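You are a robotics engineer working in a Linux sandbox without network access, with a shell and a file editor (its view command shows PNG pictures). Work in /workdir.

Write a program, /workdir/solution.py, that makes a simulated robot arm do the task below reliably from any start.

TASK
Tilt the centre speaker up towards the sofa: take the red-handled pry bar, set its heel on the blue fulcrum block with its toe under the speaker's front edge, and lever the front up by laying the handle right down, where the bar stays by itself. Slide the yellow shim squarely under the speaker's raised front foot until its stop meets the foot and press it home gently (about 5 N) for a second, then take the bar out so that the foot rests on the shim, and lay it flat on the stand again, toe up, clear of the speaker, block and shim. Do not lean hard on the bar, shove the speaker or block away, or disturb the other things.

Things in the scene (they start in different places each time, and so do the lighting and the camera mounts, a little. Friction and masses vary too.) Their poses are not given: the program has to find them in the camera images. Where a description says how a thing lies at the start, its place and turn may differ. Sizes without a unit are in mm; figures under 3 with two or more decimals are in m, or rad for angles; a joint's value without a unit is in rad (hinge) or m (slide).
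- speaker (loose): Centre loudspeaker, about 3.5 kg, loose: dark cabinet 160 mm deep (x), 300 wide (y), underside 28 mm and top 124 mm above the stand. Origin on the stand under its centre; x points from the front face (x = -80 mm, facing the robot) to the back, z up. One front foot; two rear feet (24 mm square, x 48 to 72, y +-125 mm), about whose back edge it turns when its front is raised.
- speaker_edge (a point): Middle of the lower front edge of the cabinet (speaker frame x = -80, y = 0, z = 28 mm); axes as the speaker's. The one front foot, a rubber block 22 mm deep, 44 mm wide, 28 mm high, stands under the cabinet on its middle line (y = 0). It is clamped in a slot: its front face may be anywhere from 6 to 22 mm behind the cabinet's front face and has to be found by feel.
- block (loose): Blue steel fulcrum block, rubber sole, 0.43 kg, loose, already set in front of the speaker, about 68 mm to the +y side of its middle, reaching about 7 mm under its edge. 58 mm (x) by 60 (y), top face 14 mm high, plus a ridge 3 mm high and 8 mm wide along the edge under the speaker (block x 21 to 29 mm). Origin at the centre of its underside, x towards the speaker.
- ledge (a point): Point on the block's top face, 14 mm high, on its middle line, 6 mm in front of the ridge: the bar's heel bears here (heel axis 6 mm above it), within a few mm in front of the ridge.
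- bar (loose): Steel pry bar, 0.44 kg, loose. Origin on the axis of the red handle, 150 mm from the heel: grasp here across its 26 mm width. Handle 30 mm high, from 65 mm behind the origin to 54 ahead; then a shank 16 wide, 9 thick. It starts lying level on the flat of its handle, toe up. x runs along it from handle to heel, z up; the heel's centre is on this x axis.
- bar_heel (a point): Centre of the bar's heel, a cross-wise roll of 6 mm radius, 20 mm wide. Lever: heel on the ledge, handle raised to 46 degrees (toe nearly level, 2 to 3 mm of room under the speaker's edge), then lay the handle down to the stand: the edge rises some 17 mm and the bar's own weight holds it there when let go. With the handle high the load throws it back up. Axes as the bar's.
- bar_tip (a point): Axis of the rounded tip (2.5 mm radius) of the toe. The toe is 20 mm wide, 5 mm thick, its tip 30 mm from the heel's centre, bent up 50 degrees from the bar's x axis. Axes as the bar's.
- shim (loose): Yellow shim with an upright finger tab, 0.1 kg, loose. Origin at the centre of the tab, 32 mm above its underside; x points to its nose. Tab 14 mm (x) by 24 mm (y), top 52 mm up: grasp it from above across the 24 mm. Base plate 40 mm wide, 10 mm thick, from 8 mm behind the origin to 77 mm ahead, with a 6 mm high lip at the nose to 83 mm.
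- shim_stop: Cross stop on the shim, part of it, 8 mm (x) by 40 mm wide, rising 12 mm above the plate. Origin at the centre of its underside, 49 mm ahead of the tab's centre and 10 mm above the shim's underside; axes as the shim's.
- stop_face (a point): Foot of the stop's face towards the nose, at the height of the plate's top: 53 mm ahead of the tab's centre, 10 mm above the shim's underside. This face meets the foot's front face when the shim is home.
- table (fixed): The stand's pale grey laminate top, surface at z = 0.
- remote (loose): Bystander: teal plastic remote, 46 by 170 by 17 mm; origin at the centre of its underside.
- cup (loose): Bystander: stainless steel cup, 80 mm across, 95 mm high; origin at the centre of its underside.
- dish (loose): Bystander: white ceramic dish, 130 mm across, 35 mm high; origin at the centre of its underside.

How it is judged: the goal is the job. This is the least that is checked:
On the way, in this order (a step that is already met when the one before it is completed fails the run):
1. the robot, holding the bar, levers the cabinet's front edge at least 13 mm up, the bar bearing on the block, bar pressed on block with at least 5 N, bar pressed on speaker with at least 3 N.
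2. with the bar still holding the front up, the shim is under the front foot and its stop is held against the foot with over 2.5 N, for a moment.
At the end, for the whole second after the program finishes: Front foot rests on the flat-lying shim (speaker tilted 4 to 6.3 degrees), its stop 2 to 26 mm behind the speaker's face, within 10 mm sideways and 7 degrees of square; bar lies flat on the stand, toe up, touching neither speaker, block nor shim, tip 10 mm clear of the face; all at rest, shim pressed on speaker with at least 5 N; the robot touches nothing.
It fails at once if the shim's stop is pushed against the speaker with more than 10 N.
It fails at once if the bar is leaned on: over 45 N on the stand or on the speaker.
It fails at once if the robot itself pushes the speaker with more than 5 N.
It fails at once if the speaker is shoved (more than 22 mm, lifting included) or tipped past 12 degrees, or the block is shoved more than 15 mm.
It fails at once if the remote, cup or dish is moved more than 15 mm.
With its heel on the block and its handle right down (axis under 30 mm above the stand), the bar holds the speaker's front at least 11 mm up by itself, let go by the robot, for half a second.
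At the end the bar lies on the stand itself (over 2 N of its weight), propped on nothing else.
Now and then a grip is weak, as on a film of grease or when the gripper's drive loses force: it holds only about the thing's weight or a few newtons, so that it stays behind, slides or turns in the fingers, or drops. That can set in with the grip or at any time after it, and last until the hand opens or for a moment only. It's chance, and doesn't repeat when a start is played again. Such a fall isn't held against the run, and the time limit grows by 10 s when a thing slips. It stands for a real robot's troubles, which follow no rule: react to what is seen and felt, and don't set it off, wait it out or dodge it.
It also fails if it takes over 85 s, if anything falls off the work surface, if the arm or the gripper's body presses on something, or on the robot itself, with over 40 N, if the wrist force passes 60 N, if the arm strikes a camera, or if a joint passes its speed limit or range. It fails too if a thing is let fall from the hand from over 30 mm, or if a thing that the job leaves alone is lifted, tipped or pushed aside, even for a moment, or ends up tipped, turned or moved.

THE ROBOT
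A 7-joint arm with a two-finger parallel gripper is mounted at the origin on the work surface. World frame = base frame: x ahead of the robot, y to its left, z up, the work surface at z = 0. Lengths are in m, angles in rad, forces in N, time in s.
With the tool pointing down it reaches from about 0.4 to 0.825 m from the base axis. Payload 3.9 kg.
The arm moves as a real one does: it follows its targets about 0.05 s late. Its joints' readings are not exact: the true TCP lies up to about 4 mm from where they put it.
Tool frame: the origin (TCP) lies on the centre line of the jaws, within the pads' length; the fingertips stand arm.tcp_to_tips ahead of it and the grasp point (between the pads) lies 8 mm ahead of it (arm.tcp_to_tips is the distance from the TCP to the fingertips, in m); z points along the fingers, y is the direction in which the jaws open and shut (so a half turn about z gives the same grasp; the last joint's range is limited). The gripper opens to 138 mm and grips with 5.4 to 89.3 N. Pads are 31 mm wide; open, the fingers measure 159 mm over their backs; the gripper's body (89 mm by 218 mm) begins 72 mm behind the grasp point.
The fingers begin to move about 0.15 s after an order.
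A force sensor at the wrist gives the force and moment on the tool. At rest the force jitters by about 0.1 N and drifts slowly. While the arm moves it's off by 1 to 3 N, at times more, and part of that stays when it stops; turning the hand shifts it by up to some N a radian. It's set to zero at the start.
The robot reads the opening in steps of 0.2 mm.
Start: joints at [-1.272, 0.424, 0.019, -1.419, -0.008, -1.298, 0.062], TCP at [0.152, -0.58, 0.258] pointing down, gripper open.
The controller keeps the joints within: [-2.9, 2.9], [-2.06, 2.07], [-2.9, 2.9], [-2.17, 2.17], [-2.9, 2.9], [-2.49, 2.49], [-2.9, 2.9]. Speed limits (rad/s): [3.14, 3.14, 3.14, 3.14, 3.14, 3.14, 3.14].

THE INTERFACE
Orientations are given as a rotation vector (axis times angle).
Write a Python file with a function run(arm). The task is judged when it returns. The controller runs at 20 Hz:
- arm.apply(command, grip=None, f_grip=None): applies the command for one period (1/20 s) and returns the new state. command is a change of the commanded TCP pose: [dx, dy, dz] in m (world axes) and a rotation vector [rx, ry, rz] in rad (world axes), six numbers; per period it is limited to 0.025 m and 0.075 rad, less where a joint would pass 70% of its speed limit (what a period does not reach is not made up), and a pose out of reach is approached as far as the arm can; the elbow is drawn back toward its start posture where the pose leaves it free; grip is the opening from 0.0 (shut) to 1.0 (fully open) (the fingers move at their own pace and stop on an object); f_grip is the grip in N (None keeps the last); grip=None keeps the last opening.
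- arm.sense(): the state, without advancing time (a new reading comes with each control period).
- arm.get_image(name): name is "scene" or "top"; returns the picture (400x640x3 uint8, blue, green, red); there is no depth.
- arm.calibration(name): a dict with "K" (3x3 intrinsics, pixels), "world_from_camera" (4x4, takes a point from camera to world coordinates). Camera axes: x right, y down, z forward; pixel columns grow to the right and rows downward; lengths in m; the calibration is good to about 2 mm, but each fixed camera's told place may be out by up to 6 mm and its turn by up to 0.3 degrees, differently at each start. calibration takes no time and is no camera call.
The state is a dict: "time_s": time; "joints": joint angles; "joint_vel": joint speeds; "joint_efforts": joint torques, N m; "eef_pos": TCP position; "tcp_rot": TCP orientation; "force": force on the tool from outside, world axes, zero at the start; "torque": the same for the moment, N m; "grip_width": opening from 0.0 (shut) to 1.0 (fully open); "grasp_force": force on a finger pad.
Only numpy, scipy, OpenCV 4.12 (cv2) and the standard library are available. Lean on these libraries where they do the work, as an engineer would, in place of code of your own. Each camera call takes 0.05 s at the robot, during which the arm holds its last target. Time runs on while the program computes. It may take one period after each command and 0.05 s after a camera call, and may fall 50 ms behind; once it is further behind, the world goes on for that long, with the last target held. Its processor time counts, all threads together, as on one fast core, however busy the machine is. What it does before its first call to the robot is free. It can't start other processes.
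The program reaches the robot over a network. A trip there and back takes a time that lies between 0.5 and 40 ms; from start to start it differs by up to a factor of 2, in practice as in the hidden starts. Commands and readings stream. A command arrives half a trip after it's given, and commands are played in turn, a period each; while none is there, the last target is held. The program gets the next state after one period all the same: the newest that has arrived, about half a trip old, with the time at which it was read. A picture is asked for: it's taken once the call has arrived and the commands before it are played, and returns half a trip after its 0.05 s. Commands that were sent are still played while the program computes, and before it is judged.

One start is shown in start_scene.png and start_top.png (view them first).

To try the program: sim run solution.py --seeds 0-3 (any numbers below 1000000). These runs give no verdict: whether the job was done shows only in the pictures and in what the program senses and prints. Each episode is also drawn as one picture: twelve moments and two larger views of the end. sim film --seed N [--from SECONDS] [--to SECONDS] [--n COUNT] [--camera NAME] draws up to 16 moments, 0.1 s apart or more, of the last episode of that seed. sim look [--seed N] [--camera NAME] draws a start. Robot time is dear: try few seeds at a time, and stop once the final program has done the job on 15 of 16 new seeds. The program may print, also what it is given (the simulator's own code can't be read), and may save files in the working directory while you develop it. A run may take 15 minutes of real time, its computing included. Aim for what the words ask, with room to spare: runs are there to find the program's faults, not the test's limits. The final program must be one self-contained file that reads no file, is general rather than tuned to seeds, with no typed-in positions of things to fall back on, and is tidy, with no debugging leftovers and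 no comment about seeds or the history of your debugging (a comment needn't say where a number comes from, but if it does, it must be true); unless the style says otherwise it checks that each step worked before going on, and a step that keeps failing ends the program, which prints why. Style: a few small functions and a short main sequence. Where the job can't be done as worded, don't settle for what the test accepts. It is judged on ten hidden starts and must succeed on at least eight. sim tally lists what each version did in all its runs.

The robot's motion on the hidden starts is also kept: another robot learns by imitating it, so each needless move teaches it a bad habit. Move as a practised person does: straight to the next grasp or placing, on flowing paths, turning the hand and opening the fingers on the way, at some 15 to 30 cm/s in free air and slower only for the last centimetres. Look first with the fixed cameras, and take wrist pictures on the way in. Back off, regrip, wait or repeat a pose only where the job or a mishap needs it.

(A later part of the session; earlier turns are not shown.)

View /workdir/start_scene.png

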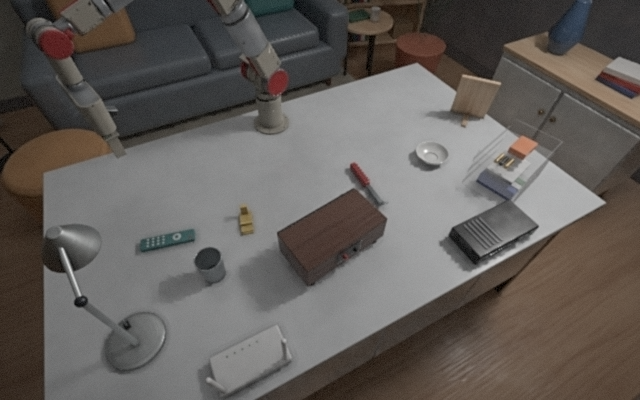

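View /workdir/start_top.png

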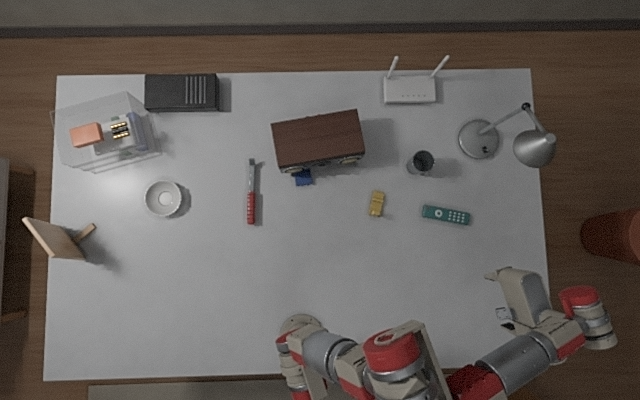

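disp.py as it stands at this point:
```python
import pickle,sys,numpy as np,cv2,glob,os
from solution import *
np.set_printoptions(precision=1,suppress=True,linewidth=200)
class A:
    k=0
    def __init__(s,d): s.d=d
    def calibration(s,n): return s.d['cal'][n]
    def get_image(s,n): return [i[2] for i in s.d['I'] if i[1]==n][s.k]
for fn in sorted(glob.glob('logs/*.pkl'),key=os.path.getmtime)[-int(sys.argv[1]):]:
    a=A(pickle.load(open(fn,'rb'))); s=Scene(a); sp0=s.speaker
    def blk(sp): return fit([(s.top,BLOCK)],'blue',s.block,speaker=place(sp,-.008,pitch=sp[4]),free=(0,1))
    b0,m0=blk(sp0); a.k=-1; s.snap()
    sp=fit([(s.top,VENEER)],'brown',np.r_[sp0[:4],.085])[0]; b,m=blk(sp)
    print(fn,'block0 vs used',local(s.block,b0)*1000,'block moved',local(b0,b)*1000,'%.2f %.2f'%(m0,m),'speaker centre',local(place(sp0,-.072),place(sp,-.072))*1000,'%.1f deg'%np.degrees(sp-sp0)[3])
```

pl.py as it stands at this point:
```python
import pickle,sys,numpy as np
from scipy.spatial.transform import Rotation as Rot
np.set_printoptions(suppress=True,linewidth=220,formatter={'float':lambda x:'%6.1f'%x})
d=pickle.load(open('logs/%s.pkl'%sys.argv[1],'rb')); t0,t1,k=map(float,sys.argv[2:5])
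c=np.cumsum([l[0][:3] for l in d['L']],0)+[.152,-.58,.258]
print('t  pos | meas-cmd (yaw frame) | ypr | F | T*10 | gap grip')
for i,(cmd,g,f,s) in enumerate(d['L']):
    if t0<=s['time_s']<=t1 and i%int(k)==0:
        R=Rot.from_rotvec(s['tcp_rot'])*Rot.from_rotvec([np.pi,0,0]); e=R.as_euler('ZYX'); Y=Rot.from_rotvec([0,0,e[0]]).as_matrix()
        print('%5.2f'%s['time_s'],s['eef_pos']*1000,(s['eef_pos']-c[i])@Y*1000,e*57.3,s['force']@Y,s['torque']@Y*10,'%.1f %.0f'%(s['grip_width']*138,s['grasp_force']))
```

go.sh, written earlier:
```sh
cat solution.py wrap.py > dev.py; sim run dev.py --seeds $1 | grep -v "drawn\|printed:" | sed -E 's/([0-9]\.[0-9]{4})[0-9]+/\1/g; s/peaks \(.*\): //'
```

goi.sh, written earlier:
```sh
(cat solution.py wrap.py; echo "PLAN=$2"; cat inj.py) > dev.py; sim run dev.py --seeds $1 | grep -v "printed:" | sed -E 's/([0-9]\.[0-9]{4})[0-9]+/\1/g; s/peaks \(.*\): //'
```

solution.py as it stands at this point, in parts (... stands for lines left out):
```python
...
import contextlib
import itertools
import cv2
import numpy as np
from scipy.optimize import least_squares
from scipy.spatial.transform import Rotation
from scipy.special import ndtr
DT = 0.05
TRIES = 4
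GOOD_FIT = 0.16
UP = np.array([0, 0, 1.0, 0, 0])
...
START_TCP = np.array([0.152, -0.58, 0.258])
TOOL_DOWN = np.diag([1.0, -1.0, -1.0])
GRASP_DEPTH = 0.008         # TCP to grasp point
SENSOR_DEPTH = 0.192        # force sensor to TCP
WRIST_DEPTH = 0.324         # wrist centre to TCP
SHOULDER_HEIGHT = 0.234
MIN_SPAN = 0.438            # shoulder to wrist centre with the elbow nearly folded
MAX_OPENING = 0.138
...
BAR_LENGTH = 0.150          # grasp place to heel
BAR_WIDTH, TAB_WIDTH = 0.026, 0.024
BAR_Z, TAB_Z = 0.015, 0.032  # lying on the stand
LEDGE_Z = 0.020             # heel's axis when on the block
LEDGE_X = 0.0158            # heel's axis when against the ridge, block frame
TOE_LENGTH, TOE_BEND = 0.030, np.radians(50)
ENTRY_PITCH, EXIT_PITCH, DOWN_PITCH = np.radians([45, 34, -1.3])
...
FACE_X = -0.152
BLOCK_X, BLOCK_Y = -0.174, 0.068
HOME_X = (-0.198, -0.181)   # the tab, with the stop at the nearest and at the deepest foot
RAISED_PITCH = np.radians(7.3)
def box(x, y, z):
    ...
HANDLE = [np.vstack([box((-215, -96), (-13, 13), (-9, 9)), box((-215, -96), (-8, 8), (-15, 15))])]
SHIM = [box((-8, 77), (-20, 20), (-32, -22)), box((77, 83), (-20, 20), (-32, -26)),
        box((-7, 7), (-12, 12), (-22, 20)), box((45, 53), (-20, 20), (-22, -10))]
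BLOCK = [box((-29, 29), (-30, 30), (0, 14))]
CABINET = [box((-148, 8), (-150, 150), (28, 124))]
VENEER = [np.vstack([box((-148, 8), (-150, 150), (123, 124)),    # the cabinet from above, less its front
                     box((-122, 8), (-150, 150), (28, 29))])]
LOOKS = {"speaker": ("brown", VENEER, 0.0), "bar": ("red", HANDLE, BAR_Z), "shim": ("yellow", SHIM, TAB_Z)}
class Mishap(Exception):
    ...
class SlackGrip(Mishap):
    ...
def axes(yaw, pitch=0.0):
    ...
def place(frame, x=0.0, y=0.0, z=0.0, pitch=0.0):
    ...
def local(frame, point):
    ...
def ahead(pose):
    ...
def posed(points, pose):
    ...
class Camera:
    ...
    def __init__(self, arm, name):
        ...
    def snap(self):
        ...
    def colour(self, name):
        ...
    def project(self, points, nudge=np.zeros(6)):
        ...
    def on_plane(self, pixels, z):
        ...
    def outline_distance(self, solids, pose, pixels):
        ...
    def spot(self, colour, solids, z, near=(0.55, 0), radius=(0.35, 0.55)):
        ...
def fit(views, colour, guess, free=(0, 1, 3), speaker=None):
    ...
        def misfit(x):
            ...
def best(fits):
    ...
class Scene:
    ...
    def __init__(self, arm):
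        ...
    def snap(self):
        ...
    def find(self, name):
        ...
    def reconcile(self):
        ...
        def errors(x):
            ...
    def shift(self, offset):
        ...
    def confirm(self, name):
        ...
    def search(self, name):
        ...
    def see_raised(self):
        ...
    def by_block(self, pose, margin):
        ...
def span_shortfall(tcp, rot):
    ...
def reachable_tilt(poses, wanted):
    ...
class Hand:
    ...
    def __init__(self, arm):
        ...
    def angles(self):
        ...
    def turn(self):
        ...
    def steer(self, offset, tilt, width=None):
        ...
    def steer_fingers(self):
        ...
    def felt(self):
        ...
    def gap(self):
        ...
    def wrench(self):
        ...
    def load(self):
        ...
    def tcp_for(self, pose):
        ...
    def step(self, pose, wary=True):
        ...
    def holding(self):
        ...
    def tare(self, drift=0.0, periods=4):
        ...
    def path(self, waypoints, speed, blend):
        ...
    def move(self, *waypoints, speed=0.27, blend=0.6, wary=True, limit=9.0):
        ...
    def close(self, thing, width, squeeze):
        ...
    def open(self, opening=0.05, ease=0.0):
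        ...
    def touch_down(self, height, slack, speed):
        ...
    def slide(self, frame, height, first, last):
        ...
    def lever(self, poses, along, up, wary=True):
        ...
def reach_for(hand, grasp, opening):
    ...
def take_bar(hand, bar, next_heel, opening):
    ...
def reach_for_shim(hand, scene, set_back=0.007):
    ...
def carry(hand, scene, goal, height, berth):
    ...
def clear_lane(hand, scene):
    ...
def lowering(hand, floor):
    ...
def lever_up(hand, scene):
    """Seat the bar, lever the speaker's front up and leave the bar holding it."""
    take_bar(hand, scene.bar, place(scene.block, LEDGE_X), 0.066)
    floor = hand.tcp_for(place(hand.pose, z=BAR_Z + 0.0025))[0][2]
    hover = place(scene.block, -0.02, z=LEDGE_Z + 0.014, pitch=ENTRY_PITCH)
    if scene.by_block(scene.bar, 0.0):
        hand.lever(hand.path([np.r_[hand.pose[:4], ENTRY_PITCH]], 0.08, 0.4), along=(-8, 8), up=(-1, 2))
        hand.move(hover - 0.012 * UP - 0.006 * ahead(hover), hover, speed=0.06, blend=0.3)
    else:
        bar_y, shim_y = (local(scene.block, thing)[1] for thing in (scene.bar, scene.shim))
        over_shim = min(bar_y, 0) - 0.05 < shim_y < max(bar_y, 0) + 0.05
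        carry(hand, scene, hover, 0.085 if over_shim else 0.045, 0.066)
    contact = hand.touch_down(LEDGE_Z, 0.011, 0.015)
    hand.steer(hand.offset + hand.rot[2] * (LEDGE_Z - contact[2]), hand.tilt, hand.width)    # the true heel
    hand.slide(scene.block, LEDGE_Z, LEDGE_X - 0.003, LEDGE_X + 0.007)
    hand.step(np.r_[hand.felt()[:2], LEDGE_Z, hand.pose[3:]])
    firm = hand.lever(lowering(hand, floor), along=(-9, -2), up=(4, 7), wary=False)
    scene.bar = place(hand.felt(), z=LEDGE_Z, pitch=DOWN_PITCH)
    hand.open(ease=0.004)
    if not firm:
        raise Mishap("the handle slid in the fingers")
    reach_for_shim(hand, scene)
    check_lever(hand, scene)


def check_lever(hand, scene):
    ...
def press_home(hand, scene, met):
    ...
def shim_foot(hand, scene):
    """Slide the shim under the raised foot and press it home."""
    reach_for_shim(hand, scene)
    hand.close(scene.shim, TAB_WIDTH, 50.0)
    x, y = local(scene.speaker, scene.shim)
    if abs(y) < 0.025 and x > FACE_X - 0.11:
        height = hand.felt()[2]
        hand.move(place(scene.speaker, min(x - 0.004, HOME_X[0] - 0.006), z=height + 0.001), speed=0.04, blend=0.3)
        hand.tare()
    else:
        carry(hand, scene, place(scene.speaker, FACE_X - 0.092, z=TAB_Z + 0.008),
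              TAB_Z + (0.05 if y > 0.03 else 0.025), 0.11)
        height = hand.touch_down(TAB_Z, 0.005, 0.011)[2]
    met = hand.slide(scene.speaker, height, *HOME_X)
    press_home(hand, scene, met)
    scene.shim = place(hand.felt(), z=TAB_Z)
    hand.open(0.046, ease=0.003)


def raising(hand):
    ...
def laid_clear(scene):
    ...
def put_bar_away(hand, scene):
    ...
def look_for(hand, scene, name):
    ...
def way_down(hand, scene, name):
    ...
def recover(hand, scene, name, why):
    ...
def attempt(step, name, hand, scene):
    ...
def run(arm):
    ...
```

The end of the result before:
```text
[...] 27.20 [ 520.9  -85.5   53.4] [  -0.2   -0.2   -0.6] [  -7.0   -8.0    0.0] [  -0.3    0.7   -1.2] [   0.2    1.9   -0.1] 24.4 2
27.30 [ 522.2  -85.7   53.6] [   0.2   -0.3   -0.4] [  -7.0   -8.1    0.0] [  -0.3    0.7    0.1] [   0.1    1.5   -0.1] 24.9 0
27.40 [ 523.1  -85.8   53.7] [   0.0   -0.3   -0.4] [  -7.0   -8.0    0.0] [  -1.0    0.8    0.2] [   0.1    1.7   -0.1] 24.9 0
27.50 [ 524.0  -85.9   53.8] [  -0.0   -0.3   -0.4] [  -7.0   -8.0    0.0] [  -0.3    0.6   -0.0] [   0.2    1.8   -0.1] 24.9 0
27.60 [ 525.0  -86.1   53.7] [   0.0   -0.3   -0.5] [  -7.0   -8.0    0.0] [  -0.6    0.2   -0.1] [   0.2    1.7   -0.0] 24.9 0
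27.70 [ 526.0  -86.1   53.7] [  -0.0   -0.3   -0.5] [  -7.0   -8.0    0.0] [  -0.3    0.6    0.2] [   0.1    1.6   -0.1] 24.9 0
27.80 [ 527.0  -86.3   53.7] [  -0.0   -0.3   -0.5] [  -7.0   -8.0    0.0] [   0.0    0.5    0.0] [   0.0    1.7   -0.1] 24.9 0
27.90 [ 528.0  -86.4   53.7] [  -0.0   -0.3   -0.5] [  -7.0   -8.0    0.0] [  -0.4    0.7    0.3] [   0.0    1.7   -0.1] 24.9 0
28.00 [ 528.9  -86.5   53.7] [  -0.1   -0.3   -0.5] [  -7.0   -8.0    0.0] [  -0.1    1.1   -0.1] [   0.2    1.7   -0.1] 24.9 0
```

```bash
cd /workdir && cat > ed.py <<'E'
exec(open('ed0.py').read())
rep('''        height = hand.felt()[2]
        hand.move(place(scene.speaker, min(x - 0.004, HOME_X[0] - 0.006), z=height + 0.001), speed=0.04, blend=0.3)
        hand.tare()
    else:
        carry(hand, scene, place(scene.speaker, FACE_X - 0.092, z=TAB_Z + 0.008),
              TAB_Z + (0.05 if y > 0.03 else 0.025), 0.11)
        height = hand.touch_down(TAB_Z, 0.005, 0.011)[2]
''','''        # Its nose may be under the foot already, so there is little headroom.
        lifted = hand.pose + 0.003 * UP
        hand.move(lifted, place(scene.speaker, min(x - 0.004, HOME_X[0] - 0.01), z=lifted[2]),
                  speed=[0.015, 0.04], blend=0.2, limit=20.0)
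    else:
        carry(hand, scene, place(scene.speaker, FACE_X - 0.092, z=TAB_Z + 0.008),
              TAB_Z + (0.05 if y > 0.03 else 0.025), 0.11)
    height = hand.touch_down(TAB_Z, 0.005, 0.011)[2]
''')
save()
E
python3 ed.py; sh goi.sh 2 "{'489420':[('shim_foot','slide','x>-.205','loose',200)]}"; python3 disp.py 1
```

```text
seed 2: ran (45.75 s, 0.42 s of it while the program computed)
  {'wrist_N': 24.42, 'joint_speed': 0.4}
    DBG h 0.0100 0.0021
    DBG slide 0.0105 10.175
    DBG give [-0.003 -0.     0.012] [-22.0579  -0.2032  12.0832]
    DBG confirm bar 0.0074 -0.0251 0.1158
    DBG spk [0.0004 0.0021] 1.0099 9.7083 0.1914
    DBG across 0.0064 0.0742 0.0068
    DBG h -8.1181e-05 -0.1400
    INJECT shim_foot slide loose 200 19.5917
    DBG slide 0.0252 22.6917
    shim_foot at 22.7 s: it met no stop
    DBG confirm shim 0.0 0.0 1.0
    DBG search shim [ 0.5403 -0.0903  0.032  -0.1956  0.    ] 0.1060
    DBG h 2.8948e-05 -0.1398
    DBG slide 0.0112 32.8
    DBG give [0.     0.0001 0.0005] [2.3706 1.0994 0.586 ]
    DBG h 0.0002 0.2196
    DBG confirm bar 0.0047 -0.0035 0.1129
    DBG rest [ 0.0043 -0.0027] [-0.0035  0.    ]
    Done: the foot rests on the shim and the bar is laid down.
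    T 42.0667
    DBG spk [-0.0035 -0.0006] -0.5438 5.8815 0.1560
    AUDIT speaker moved [ 0.3583 -0.6885] -0.5 deg | stop behind face 18.2 side -3.0 yaw 0.4 felt [17.9906 -0.8405] 0.14 0.11
    logs/489420.pkl
seed 2 drawn, picture: /workdir/pics/film_61_2.png
1 run
logs/489420.pkl block0 vs used [-0.1  0.3] block moved [3.8 2.5] 0.06 0.06 speaker centre [0.8 0.8] 0.5 deg
```

```bash
cd /workdir && python3 pl.py 489420 3.5 14 3
```

```text
t  pos | meas-cmd (yaw frame) | ypr | F | T*10 | gap grip
 3.62 [ 442.0  127.6  135.3] [   7.4   -1.0   11.0] [ -28.1   -0.4    0.5] [  -0.3   -0.9    0.2] [   0.7    0.4   -0.0] 66.0 0
 3.77 [ 426.7  157.2  115.3] [   3.1    1.1   12.3] [ -25.9   -0.4    0.5] [  -2.9    1.6    0.6] [   0.3    0.5    0.0] 66.0 0
 3.92 [ 417.3  176.0   92.1] [  -2.4    5.5   13.3] [ -24.5   -0.3    0.5] [  -1.0    2.3    1.3] [   0.5    0.5   -0.0] 66.0 0
 4.08 [ 414.9  181.1   66.9] [  -4.4    7.2   12.5] [ -24.2   -0.2    0.5] [   1.2    0.9   -1.1] [   0.1    0.3   -0.1] 66.0 0
 4.22 [ 414.7  181.1   46.0] [  -4.5    7.0    9.2] [ -24.2   -0.2    0.4] [  -0.7    1.1   -0.5] [   0.1    0.2   -0.1] 66.0 0
 4.38 [ 415.8  177.6   33.5] [  -2.0    4.3    4.3] [ -24.4   -0.2    0.2] [  -0.8   -0.0   -0.4] [  -0.1   -0.1    0.1] 66.0 0
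 4.53 [ 416.0  174.1   29.0] [  -0.5    1.3    1.0] [ -24.8   -0.1    0.1] [  -1.0    0.5    0.4] [  -0.0   -0.1   -0.1] 66.0 0
 4.67 [ 414.9  171.8   27.5] [  -0.5   -1.4   -0.5] [ -25.1    0.0   -0.1] [  -0.1    0.4    0.6] [   0.0   -0.1   -0.1] 66.0 0
 4.83 [ 413.5  170.8   26.5] [  -1.4   -2.9   -1.5] [ -25.1    0.2   -0.2] [  -0.0    1.2   -0.3] [   0.0   -0.1   -0.1] 56.8 0
 4.97 [ 413.5  170.8   26.6] [  -1.3   -2.9   -1.4] [ -25.1    0.2   -0.3] [  -0.4    0.1   -0.9] [   0.2   -0.1    0.0] 36.5 0
 5.12 [ 414.9  171.3   26.8] [  -0.3   -1.9   -1.2] [ -25.2    0.1   -0.1] [  -0.0    0.2   -2.7] [   0.6    1.2   -0.1] 25.8 69
 5.28 [ 415.4  172.1   27.3] [  -0.2   -0.8   -2.7] [ -25.2    0.2   -0.0] [   0.1    0.5   -4.6] [  -0.0    1.2   -0.0] 25.8 69
 5.42 [ 413.8  172.3   32.6] [  -2.2   -0.8   -9.9] [ -24.5    1.6   -0.4] [  -1.6    1.5   -6.2] [   0.2    1.3    0.0] 25.8 69
 5.58 [ 414.6  168.9   51.5] [  -1.4    1.3  -12.3] [ -23.9    4.7   -0.3] [  -2.8    1.7   -3.7] [   0.3    0.8    0.1] 25.8 69
 5.72 [ 415.5  159.7   71.2] [   1.0    5.8   -9.3] [ -20.0    8.2    0.0] [   0.9    0.9   -2.4] [   0.9   -1.3   -0.0] 25.8 69
 5.88 [ 412.2  142.0   84.0] [   0.5    7.9   -7.2] [ -14.1   11.7    0.1] [   0.6   -0.8   -4.1] [   0.5   -2.2   -0.1] 25.8 69
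 6.03 [ 411.8  117.9   97.6] [   1.5   11.4   -6.4] [ -10.2   15.0    0.2] [   3.6    1.7   -7.2] [   0.3   -0.9    0.0] 25.8 70
 6.17 [ 410.8   88.7  112.1] [   1.0   14.7   -7.1] [  -8.6   19.3    0.4] [  -0.0    2.6   -4.2] [   0.6   -6.2   -0.1] 25.8 70
 6.33 [ 411.4   54.9  127.1] [   0.3   12.7   -6.8] [  -8.7   23.9    0.4] [  -1.0    1.2   -4.8] [  -0.7   -7.1    0.2] 25.8 70
 6.47 [ 417.9   26.5  138.9] [  -1.6    5.9   -5.1] [  -9.1   29.1    0.5] [  -0.0    1.5   -3.2] [  -0.8   -8.4    0.4] 25.8 70
 6.62 [ 433.4    4.5  144.4] [  -2.2   -6.9   -3.7] [ -10.6   34.9   -0.3] [  -0.9   -2.1   -4.7] [  -0.8  -11.0    0.7] 25.8 70
 6.78 [ 452.9   -2.1  143.9] [   0.7   -9.7   -4.8] [ -11.0   40.4   -0.9] [   1.3    1.4   -5.2] [  -0.0  -13.6    0.4] 25.8 70
 6.92 [ 464.4    3.5  142.8] [   3.3   -2.3   -5.8] [ -10.0   43.5    0.1] [   2.0    0.9   -4.0] [   0.5  -15.9   -0.2] 25.8 70
 7.08 [ 464.5    4.2  145.8] [   2.4   -1.5   -2.8] [  -9.9   44.6   -0.2] [   0.2    0.8   -4.9] [   0.1  -14.3    0.1] 25.8 70
 7.22 [ 464.0    5.3  146.0] [   1.7   -0.6   -0.4] [  -9.6   44.8   -0.0] [  -0.4    1.0   -5.1] [   0.4  -14.8   -0.1] 25.8 70
 7.38 [ 463.6    6.5  144.7] [   1.1    0.5    0.6] [  -9.4   45.0    0.0] [  -0.7    1.2   -3.5] [   0.0  -14.1   -0.0] 25.8 70
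 7.53 [ 463.5    6.7  144.5] [   0.7    0.7   -1.9] [  -9.4   45.1   -0.1] [   0.7    1.0   -0.8] [  -0.1  -13.7    0.1] 25.8 70
 7.67 [ 464.1    6.4  145.0] [  -0.4    0.4   -0.7] [  -9.4   45.1    0.0] [  -0.4    0.6   -4.3] [   0.4  -13.7   -0.0] 25.8 70
 7.83 [ 466.3    5.8  145.1] [  -1.7    0.2   -0.3] [  -9.3   45.2    0.0] [  -1.9    0.3   -3.0] [   0.2  -10.9   -0.1] 25.8 70
 7.97 [ 471.8    5.2  144.9] [  -1.5    0.6   -0.5] [  -9.5   45.1   -0.0] [  -1.0    0.3   -3.4] [  -0.1  -12.7    0.0] 25.8 70
 8.12 [ 477.3    4.6  145.0] [  -1.7    0.8   -0.7] [  -9.4   45.1    0.1] [  -0.5    1.2   -2.9] [   0.2  -12.6   -0.1] 25.8 70
 8.28 [ 483.0    3.3  144.9] [  -1.3    0.5   -0.4] [  -9.4   45.1   -0.0] [  -1.1    0.5   -3.7] [   0.1  -12.3   -0.0] 25.8 70
 8.43 [ 487.4    2.4  144.9] [  -0.8    0.4   -0.5] [  -9.4   45.1   -0.1] [   0.2    0.3   -3.6] [   0.1  -12.5    0.1] 25.8 70
 8.57 [ 490.3    1.7  144.9] [  -0.3    0.2   -0.5] [  -9.4   45.1   -0.1] [  -0.4    0.4   -4.6] [   0.3  -12.7    0.0] 25.8 70
 8.72 [ 491.9    1.4  144.9] [  -0.3    0.1   -0.5] [  -9.4   45.2   -0.0] [  -0.5    0.5   -4.3] [   0.0  -11.8    0.0] 25.8 70
 8.88 [ 493.5    1.2  144.9] [  -0.2    0.1   -0.5] [  -9.4   45.1    0.0] [  -0.7    0.8   -3.8] [   0.4  -11.8   -0.3] 25.8 70
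 9.03 [ 495.0    0.7  144.9] [  -0.0   -0.1   -0.5] [  -9.4   45.1    0.0] [  -1.0    0.5   -3.9] [   0.4  -12.3   -0.1] 25.8 70
 9.18 [ 496.5    0.2  144.9] [  -0.0   -0.3   -0.5] [  -9.4   45.1   -0.0] [  -0.7    0.9   -4.2] [   0.5  -12.5   -0.1] 25.8 70
 9.32 [ 497.9   -0.2  144.9] [  -0.1   -0.5   -0.4] [  -9.4   45.1   -0.0] [  -0.7    0.7   -3.6] [   0.4  -11.6   -0.1] 25.8 70
 9.47 [ 499.6   -0.6  144.9] [   0.2   -0.6   -0.6] [  -9.4   45.1   -0.0] [  -0.3    0.7   -4.0] [   0.2  -13.0    0.0] 25.8 70
 9.62 [ 500.9   -0.8  144.9] [  -0.0   -0.6   -0.5] [  -9.4   45.1   -0.0] [  -1.3    0.3   -3.2] [   0.2  -12.1   -0.1] 25.8 70
 9.78 [ 502.6   -1.1  144.8] [   0.2   -0.7   -0.5] [  -9.5   45.1   -0.0] [  -0.4    0.4   -4.2] [   0.1  -13.4   -0.0] 25.8 70
 9.93 [ 503.8   -1.4  144.9] [  -0.0   -0.7   -0.5] [  -9.5   45.1   -0.0] [  -1.2    0.2   -4.0] [   0.2  -12.4   -0.1] 25.8 70
10.07 [ 505.0   -1.5  145.1] [  -0.3   -0.7   -0.4] [  -9.5   45.2   -0.0] [  -1.6    0.5   -3.9] [   0.2  -10.5   -0.0] 25.8 70
10.22 [ 505.6   -1.5  145.3] [   0.5    0.3    0.6] [  -9.5   45.3   -0.1] [  -2.3    0.7   -2.8] [   0.3   -6.2   -0.3] 25.8 70
10.38 [ 504.2   -1.4  143.7] [   1.6    0.1    1.5] [  -9.5   45.1   -0.1] [  -4.5    0.5    9.5] [   0.7    3.5   -0.3] 25.8 70
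10.53 [ 499.3   -0.8  140.4] [   3.0   -0.0    1.7] [  -9.4   42.7   -0.0] [  -4.0    1.4    7.3] [   0.3    4.1   -0.1] 25.8 70
10.68 [ 491.7    0.9  134.6] [   2.4    0.4    2.6] [  -9.5   39.2   -0.2] [  -4.1    1.7    5.8] [  -0.6    3.3   -0.1] 25.8 70
10.82 [ 484.4    2.3  128.3] [   1.7    0.5    3.1] [  -9.5   35.7   -0.3] [  -4.9   -0.6    6.5] [  -1.3    2.5   -0.0] 25.8 70
10.97 [ 477.9    3.3  121.8] [   1.3    0.4    3.5] [  -9.5   32.1   -0.3] [  -3.0    1.1    7.6] [  -0.3    4.8   -0.6] 25.8 70
11.12 [ 471.4    4.3  114.8] [   0.5    0.4    3.7] [  -9.4   28.6   -0.3] [  -4.9    0.8    8.1] [  -0.4    6.9   -0.6] 25.8 70
11.28 [ 465.3    5.4  107.3] [  -0.5    0.5    4.0] [  -9.4   25.1   -0.3] [  -5.8    1.4    9.0] [  -0.6    9.0   -0.5] 25.8 70
11.43 [ 459.7    6.4   99.5] [  -1.5    0.6    4.1] [  -9.4   21.6   -0.2] [  -6.1    1.1    9.3] [  -1.1   11.0   -0.7] 25.8 70
11.57 [ 454.6    7.1   91.4] [  -2.6    0.5    4.1] [  -9.4   18.1   -0.2] [  -7.3    0.0    8.8] [  -1.0   13.2   -0.8] 25.8 70
11.72 [ 449.9    7.9   82.9] [  -3.7    0.5    3.9] [  -9.4   14.6   -0.2] [  -9.9    1.2   11.3] [  -0.8   15.2   -0.7] 25.8 70
11.88 [ 445.9    8.6   74.3] [  -4.7    0.5    3.4] [  -9.4   11.1   -0.2] [ -10.1   -0.0   10.2] [  -0.6   16.6   -0.8] 25.8 70
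12.03 [ 442.3    9.2   65.3] [  -5.7    0.5    2.8] [  -9.3    7.5   -0.2] [ -12.2    0.5    9.8] [   0.0   17.7   -0.4] 25.8 70
12.18 [ 439.2    9.7   56.0] [  -6.5    0.5    2.5] [  -9.3    4.0   -0.2] [ -13.1    1.3    9.8] [   0.5   18.6   -0.1] 25.8 70
12.32 [ 436.8   10.0   46.8] [  -7.2    0.4    1.3] [  -9.2    0.5   -0.3] [ -14.1    0.9   10.3] [   0.7   18.3   -0.0] 25.8 70
12.47 [ 435.2    9.4   39.7] [  -9.7   -0.8    0.6] [  -8.9   -2.3   -0.4] [ -14.9   -0.2    7.5] [   0.5   19.6   -0.0] 25.8 70
12.62 [ 437.5   10.2   33.9] [ -18.7   -2.4    0.1] [  -9.1   -3.5   -0.5] [ -24.6   -1.3    7.6] [  -1.2   36.4   -0.5] 25.8 70
12.78 [ 444.7   11.2   32.6] [ -11.6   -1.1   -1.3] [  -9.4   -4.6   -0.4] [ -12.2    0.3   -0.3] [  -2.0   26.2   -2.2] 25.8 70
12.93 [ 456.1   11.2   34.8] [  -0.2    0.8    0.8] [  -8.9   -6.3   -0.1] [   0.1    1.6   -1.4] [   0.9   -0.1    0.1] 46.6 0
13.07 [ 457.2   10.1   35.3] [   2.0    0.0   -2.2] [  -9.0   -6.4   -0.1] [   1.3    1.1    1.3] [   0.5    0.3    0.0] 53.0 0
13.22 [ 452.4    8.3   43.7] [   2.6   -1.8   -9.7] [  -9.5   -6.2   -0.1] [   1.6    1.2   -1.6] [   0.6   -0.3   -0.1] 55.9 0
13.38 [ 443.5    5.3   67.8] [  -2.5   -1.9  -13.9] [  -9.9   -5.8   -0.1] [   0.4    0.8   -2.0] [   0.3    1.6   -0.1] 56.1 0
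13.53 [ 439.6    1.4   96.8] [  -2.6   10.7  -10.2] [  -9.2   -6.1    0.1] [  -0.5    5.6    0.5] [   3.6    1.9    0.4] 56.1 0
13.68 [ 433.4  -27.4  113.7] [  -2.4   14.5   -4.9] [  -9.5   -6.3   -0.1] [   0.4    1.1    0.2] [   0.9    1.3    0.0] 56.1 0
13.82 [ 426.0  -67.0  118.8] [  -2.6   16.3   -3.0] [ -10.1   -6.6   -0.1] [   0.1   -0.9   -0.3] [   0.3    1.1    0.1] 56.1 0
13.97 [ 417.7 -109.5  120.7] [  -3.3   16.4   -2.9] [ -10.8   -6.8   -0.1] [  -0.5    1.4    1.3] [   0.1    1.5   -0.0] 56.1 0
```

```bash
cd /workdir && sh go.sh 8-11; python3 disp.py 4
```

```text
seed 8: ran (35.21 s, 0.38 s of it while the program computed)
  {'wrist_N': 13.16, 'joint_speed': 0.4}
    DBG h -0.0033 0.0024
    DBG slide 0.0008 10.25
    DBG give [0.0001 0.     0.0072] [-8.7555 -0.3088  9.8743]
    DBG confirm bar 0.0019 -0.0213 0.1236
    DBG spk [-0.0033  0.0029] 1.8856 8.1987 0.1828
    DBG across -0.0024 0.0760 -0.0014
    DBG h -7.3888e-05 -0.1402
    DBG slide 0.0059 22.0333
    DBG give [ 0.      0.     -0.0001] [2.3499 0.8312 0.3189]
    DBG h 0.0005 0.0986
    DBG confirm bar 0.0024 -0.0231 0.1260
    DBG rest [ 0.0023 -0.0031] [-0.0231  0.    ]
    Done: the foot rests on the shim and the bar is laid down.
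    T 31.2417
    DBG spk [-0.0045 -0.0004] -0.2990 5.7974 0.1546
    AUDIT speaker moved [-0.5805 -0.3883] -0.3 deg | stop behind face 22.5 side 2.6 yaw 0.3 felt [13.7592 -0.6632] 0.14 0.13
    logs/694654.pkl
seed 9: ran (38.83 s, 0.38 s of it while the program computed)
  {'wrist_N': 12.68, 'joint_speed': 0.38}
    DBG h -0.0024 0.0021
    DBG slide 0.0031 11.525
    DBG give [ 0.     -0.0003  0.0064] [-8.1394 -0.054   9.782 ]
    DBG confirm bar 0.0054 -0.0222 0.1194
    DBG spk [-0.0072  0.0048] 2.9449 9.0422 0.1646
    DBG across 0.0046 0.0689 0.0046
    shim_foot at 18.1 s: the grip lost its force
    DBG h 0.0003 -0.1380
    DBG slide 0.0071 25.3917
    DBG give [0.     0.0009 0.0002] [ 1.7323  1.2264 -0.4451]
    DBG h 0.0005 0.1593
    DBG confirm bar 0.0001 -0.0199 0.1105
    DBG rest [-0.0001 -0.0032] [-0.02  0.  ]
    Done: the foot rests on the shim and the bar is laid down.
    T 34.8083
    DBG spk [-0.0036 -0.0012] -0.8372 5.2367 0.1589
    AUDIT speaker moved [ 0.3163 -1.1515] -0.9 deg | stop behind face 18.5 side -0.5 yaw 0.8 felt [13.8709 -0.9767] 0.15 0.13
    logs/478785.pkl
seed 10: ran (33.13 s, 0.44 s of it while the program computed)
  {'wrist_N': 12.04, 'joint_speed': 0.42}
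    DBG h -5.9164e-05 0.0040
    DBG slide 0.0019 8.9333
    DBG give [ 0.     -0.      0.0031] [-8.0558 -1.1467  9.4647]
    DBG confirm bar 0.0044 -0.0013 0.1214
    DBG spk [-0.0037  0.0038] 2.3243 9.3248 0.2475
    DBG across 0.0047 0.0695 0.0044
    DBG h -3.0387e-05 -0.1384
    DBG slide 0.0005 20.0417
    DBG give [ 0.      0.     -0.0001] [1.1823 0.283  1.3746]
    DBG h 0.0007 -0.0006
    DBG confirm bar 0.0014 0.0002 0.1182
    DBG rest [-0.0013 -0.0005] [0.0002 0.    ]
    Done: the foot rests on the shim and the bar is laid down.
    T 29.2583
    DBG spk [-0.0047 -0.0012] -0.7448 5.5070 0.2238
    AUDIT speaker moved [-0.6827 -1.1453] -0.8 deg | stop behind face 13.3 side -1.3 yaw 0.7 felt [ 8.3851 -1.1418] 0.21 0.11
    logs/743193.pkl
seed 11: ran (33.28 s, 0.46 s of it while the program computed)
  {'wrist_N': 9.08, 'joint_speed': 0.51}
    DBG h 0.0032 0.0041
    DBG slide 0.0053 9.5333
    DBG give [ 0.0003 -0.001   0.0014] [-5.9072 -1.71    6.2285]
    DBG confirm bar 0.0067 -0.0075 0.1002
    DBG spk [-0.0059  0.004 ] 2.5388 11.6802 0.1794
    DBG across -0.0020 0.0753 -0.0026
    DBG h -0.0001 -0.1388
    DBG slide -0.0004 19.8167
    DBG give [0.     0.0003 0.0008] [3.2071 0.3091 0.9869]
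    DBG h 0.0010 0.1896
    DBG confirm bar 0.0046 -0.0138 0.1054
    DBG rest [-0.0046 -0.0031] [-0.0139  0.    ]
    Done: the foot rests on the shim and the bar is laid down.
    T 29.3333
    DBG spk [-0.0038 -0.0012] -0.8351 6.0705 0.1674
    AUDIT speaker moved [ 0.0801 -1.2856] -0.9 deg | stop behind face 13.7 side -0.0 yaw 0.9 felt [ 6.6824 -1.1059] 0.16 0.11
    logs/444742.pkl
4 run
logs/444742.pkl block0 vs used [-0.   0.1] block moved [-4.8 -0. ] 0.06 0.06 speaker centre [-5.7  0.6] 1.7 deg
logs/694654.pkl block0 vs used [-0.1  0.1] block moved [-5.1  1.6] 0.06 0.08 speaker centre [-3.8  0.5] 1.6 deg
logs/743193.pkl block0 vs used [-0.  -0.1] block moved [-5.6  0.8] 0.06 0.08 speaker centre [-4.2  0.7] 1.6 deg
logs/478785.pkl block0 vs used [0.2 0. ] block moved [-4.8  0.6] 0.06 0.06 speaker centre [-6.7  1. ] 2.1 deg
```

```bash
cd /workdir && cat > ed.py <<'E'
exec(open('ed0.py').read())
rep('''    take_bar(hand, scene.bar, place(scene.block, LEDGE_X), 0.066)
''','''    take_bar(hand, scene.bar, place(scene.block, LEDGE_X - 0.025), 0.066)    # with some reach to spare
''')
rep('''    contact = hand.touch_down(LEDGE_Z, 0.011, 0.015)
    hand.steer(hand.offset + hand.rot[2] * (LEDGE_Z - contact[2]), hand.tilt, hand.width)    # the true heel
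''','''    # Steer the true heel. If it hangs well low, the bar has dipped in the fingers, which also draws it back.
    low = hand.touch_down(LEDGE_Z, 0.011, 0.015)[2] - LEDGE_Z
    error = low * UP + max(0, low - 0.002) * ahead(hover)
    hand.steer(hand.offset - error[:3] @ hand.rot, hand.tilt, hand.width)
''')
save()
E
python3 ed.py; sh goi.sh 2 "{'489420':[('lever_up','carry','deg>40','soft',2)]}"; python3 disp.py 1; sh go.sh 12-13;  python3 disp.py 2
```

```text
seed 2: ran (33.58 s, 0.39 s of it while the program computed)
  {'wrist_N': 14.51, 'joint_speed': 0.42}
    INJECT lever_up carry soft 2 6.8417
    DBG h 0.0069 0.0437
    DBG slide 0.0048 10.1417
    DBG give [-0.0006 -0.      0.0099] [-11.7666  -0.9561  10.5001]
    DBG confirm bar 0.0053 -0.0214 0.1033
    DBG spk [-0.0065  0.0038] 2.5030 9.4404 0.1790
    DBG across 0.0038 0.0733 0.0048
    DBG h -7.3590e-05 -0.1399
    DBG slide 0.0066 20.9333
    DBG give [ 0.      0.     -0.0005] [ 2.0956  0.7332 -0.8317]
    DBG h -0.0014 0.2096
    DBG confirm bar 0.0005 -0.0141 0.1171
    DBG rest [-0.0004 -0.0018] [-0.0142  0.    ]
    Done: the foot rests on the shim and the bar is laid down.
    T 29.95
    DBG spk [-0.0039 -0.0004] -0.5022 5.8484 0.1533
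    AUDIT speaker moved [ 0.0334 -0.5379] -0.5 deg | stop behind face 19.1 side -3.0 yaw 0.5 felt [13.793  -1.0006] 0.14 0.11
    logs/489420.pkl
seed 2 drawn, picture: /workdir/pics/film_66_2.png
1 run
logs/489420.pkl block0 vs used [-0.1  0.3] block moved [-5.8  0.2] 0.06 0.07 speaker centre [-6.3  0.8] 2.0 deg
seed 12: ran (49.91 s, 0.46 s of it while the program computed)
  {'wrist_N': 28.79, 'joint_speed': 0.44}
    DBG h 0.0082 -0.0017
    DBG slide -0.0047 9.0167
    DBG give [ 0.0001 -0.0012  0.0054] [-8.2489 -1.0588 14.286 ]
    DBG confirm bar 0.0046 0.0004 0.1009
    DBG spk [-0.0138 -0.0013] 0.2709 0.0358 0.1644
    lever_up at 14.1 s: the speaker's front is not seen raised
    DBG confirm bar 0.0049 -0.0007 0.1043
    DBG give [ 0.      0.     -0.0021] [-0.8711  1.0167  2.522 ]
    DBG h -0.0040 0.0013
    DBG slide -0.0046 22.8667
    DBG give [-0.    -0.003  0.012] [-9.8794 -3.5207 30.5063]
    DBG confirm bar 0.0122 -0.0707 0.0779
    DBG spk [-0.019  -0.0003] 1.8298 0.3643 0.1701
    lever_up at 28.7 s: the speaker's front is not seen raised
    DBG confirm bar 0.0119 -0.0702 0.0804
    lever_up at 32.4 s: the grip lost its force
    DBG give [0.     0.0001 0.001 ] [-0.0476  1.6374  7.5489]
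    DBG h -0.0084 -0.0008
    DBG slide -0.0045 39.1583
    DBG give [ 0.0013 -0.0001  0.0019] [-0.2691  1.739   0.9114]
    DBG confirm bar 0.0064 -0.0511 0.0796
    DBG spk [-0.0211 -0.0005] 2.7411 0.5242 0.1724
    lever_up at 43.9 s: the speaker's front is not seen raised
    DBG confirm bar 0.0065 -0.0503 0.0780
    Stopped: lever_up failed 4 times
    T 45.125
    DBG spk [-0.0211 -0.0006] 2.7118 0.4666 0.1725
    AUDIT speaker moved [-17.136    0.0589] 2.7 deg | stop behind face -265.5 side 203.9 yaw 19.4 felt [-265.4585  203.8139] 0.15 0.08
    logs/571005.pkl
seed 13: ran (50.87 s, 0.55 s of it while the program computed)
  {'wrist_N': 15.08, 'joint_speed': 0.41}
    DBG h -0.0014 0.0045
    DBG slide 0.0026 10.8167
    DBG give [-0.0012 -0.      0.0055] [-11.5211  -0.5816   8.0518]
    DBG confirm bar 0.0025 -0.0211 0.1080
    DBG spk [-0.005   0.0043] 2.5660 12.3645 0.2132
    DBG across 0.0022 0.0693 0.0024
    DBG h -0.0003 -0.0500
    DBG slide -0.0003 20.9167
    shim_foot at 24.9 s: the shim gave way in the fingers
    DBG confirm shim 0.0 0.0 1.0
    DBG search shim [ 0.6191 -0.0406  0.032   0.2156  0.    ] 0.0904
    DBG h 5.0667e-05 -0.1402
    shim_foot at 34.1 s: the grip lost its force
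    DBG h 2.3985e-05 -0.1392
    DBG slide 0.0013 37.575
    DBG give [ 0.     -0.      0.0008] [5.955  0.1694 3.2065]
    DBG h 0.0009 0.0360
    DBG confirm bar 0.0014 -0.0109 0.1174
    DBG rest [ 0.0013 -0.0024] [-0.011  0.   ]
    Done: the foot rests on the shim and the bar is laid down.
    T 47.1833
    DBG spk [-0.0051 -0.0005] -0.6125 9.2991 0.1711
    AUDIT speaker moved [-1.0843 -0.6193] -0.6 deg | stop behind face 11.7 side 0.2 yaw 0.7 felt [ 9.5309 -0.6284] 0.16 0.09
    logs/717999.pkl
2 run
logs/717999.pkl block0 vs used [ 0.  -0.1] block moved [-3.1  0.6] 0.07 0.10 speaker centre [-6.   1.1] 2.0 deg
logs/571005.pkl block0 vs used [-0.1  0.2] block moved [ 0.1 -0.2] 0.06 1.00 speaker centre [-17.   -3.3] 2.7 deg
```

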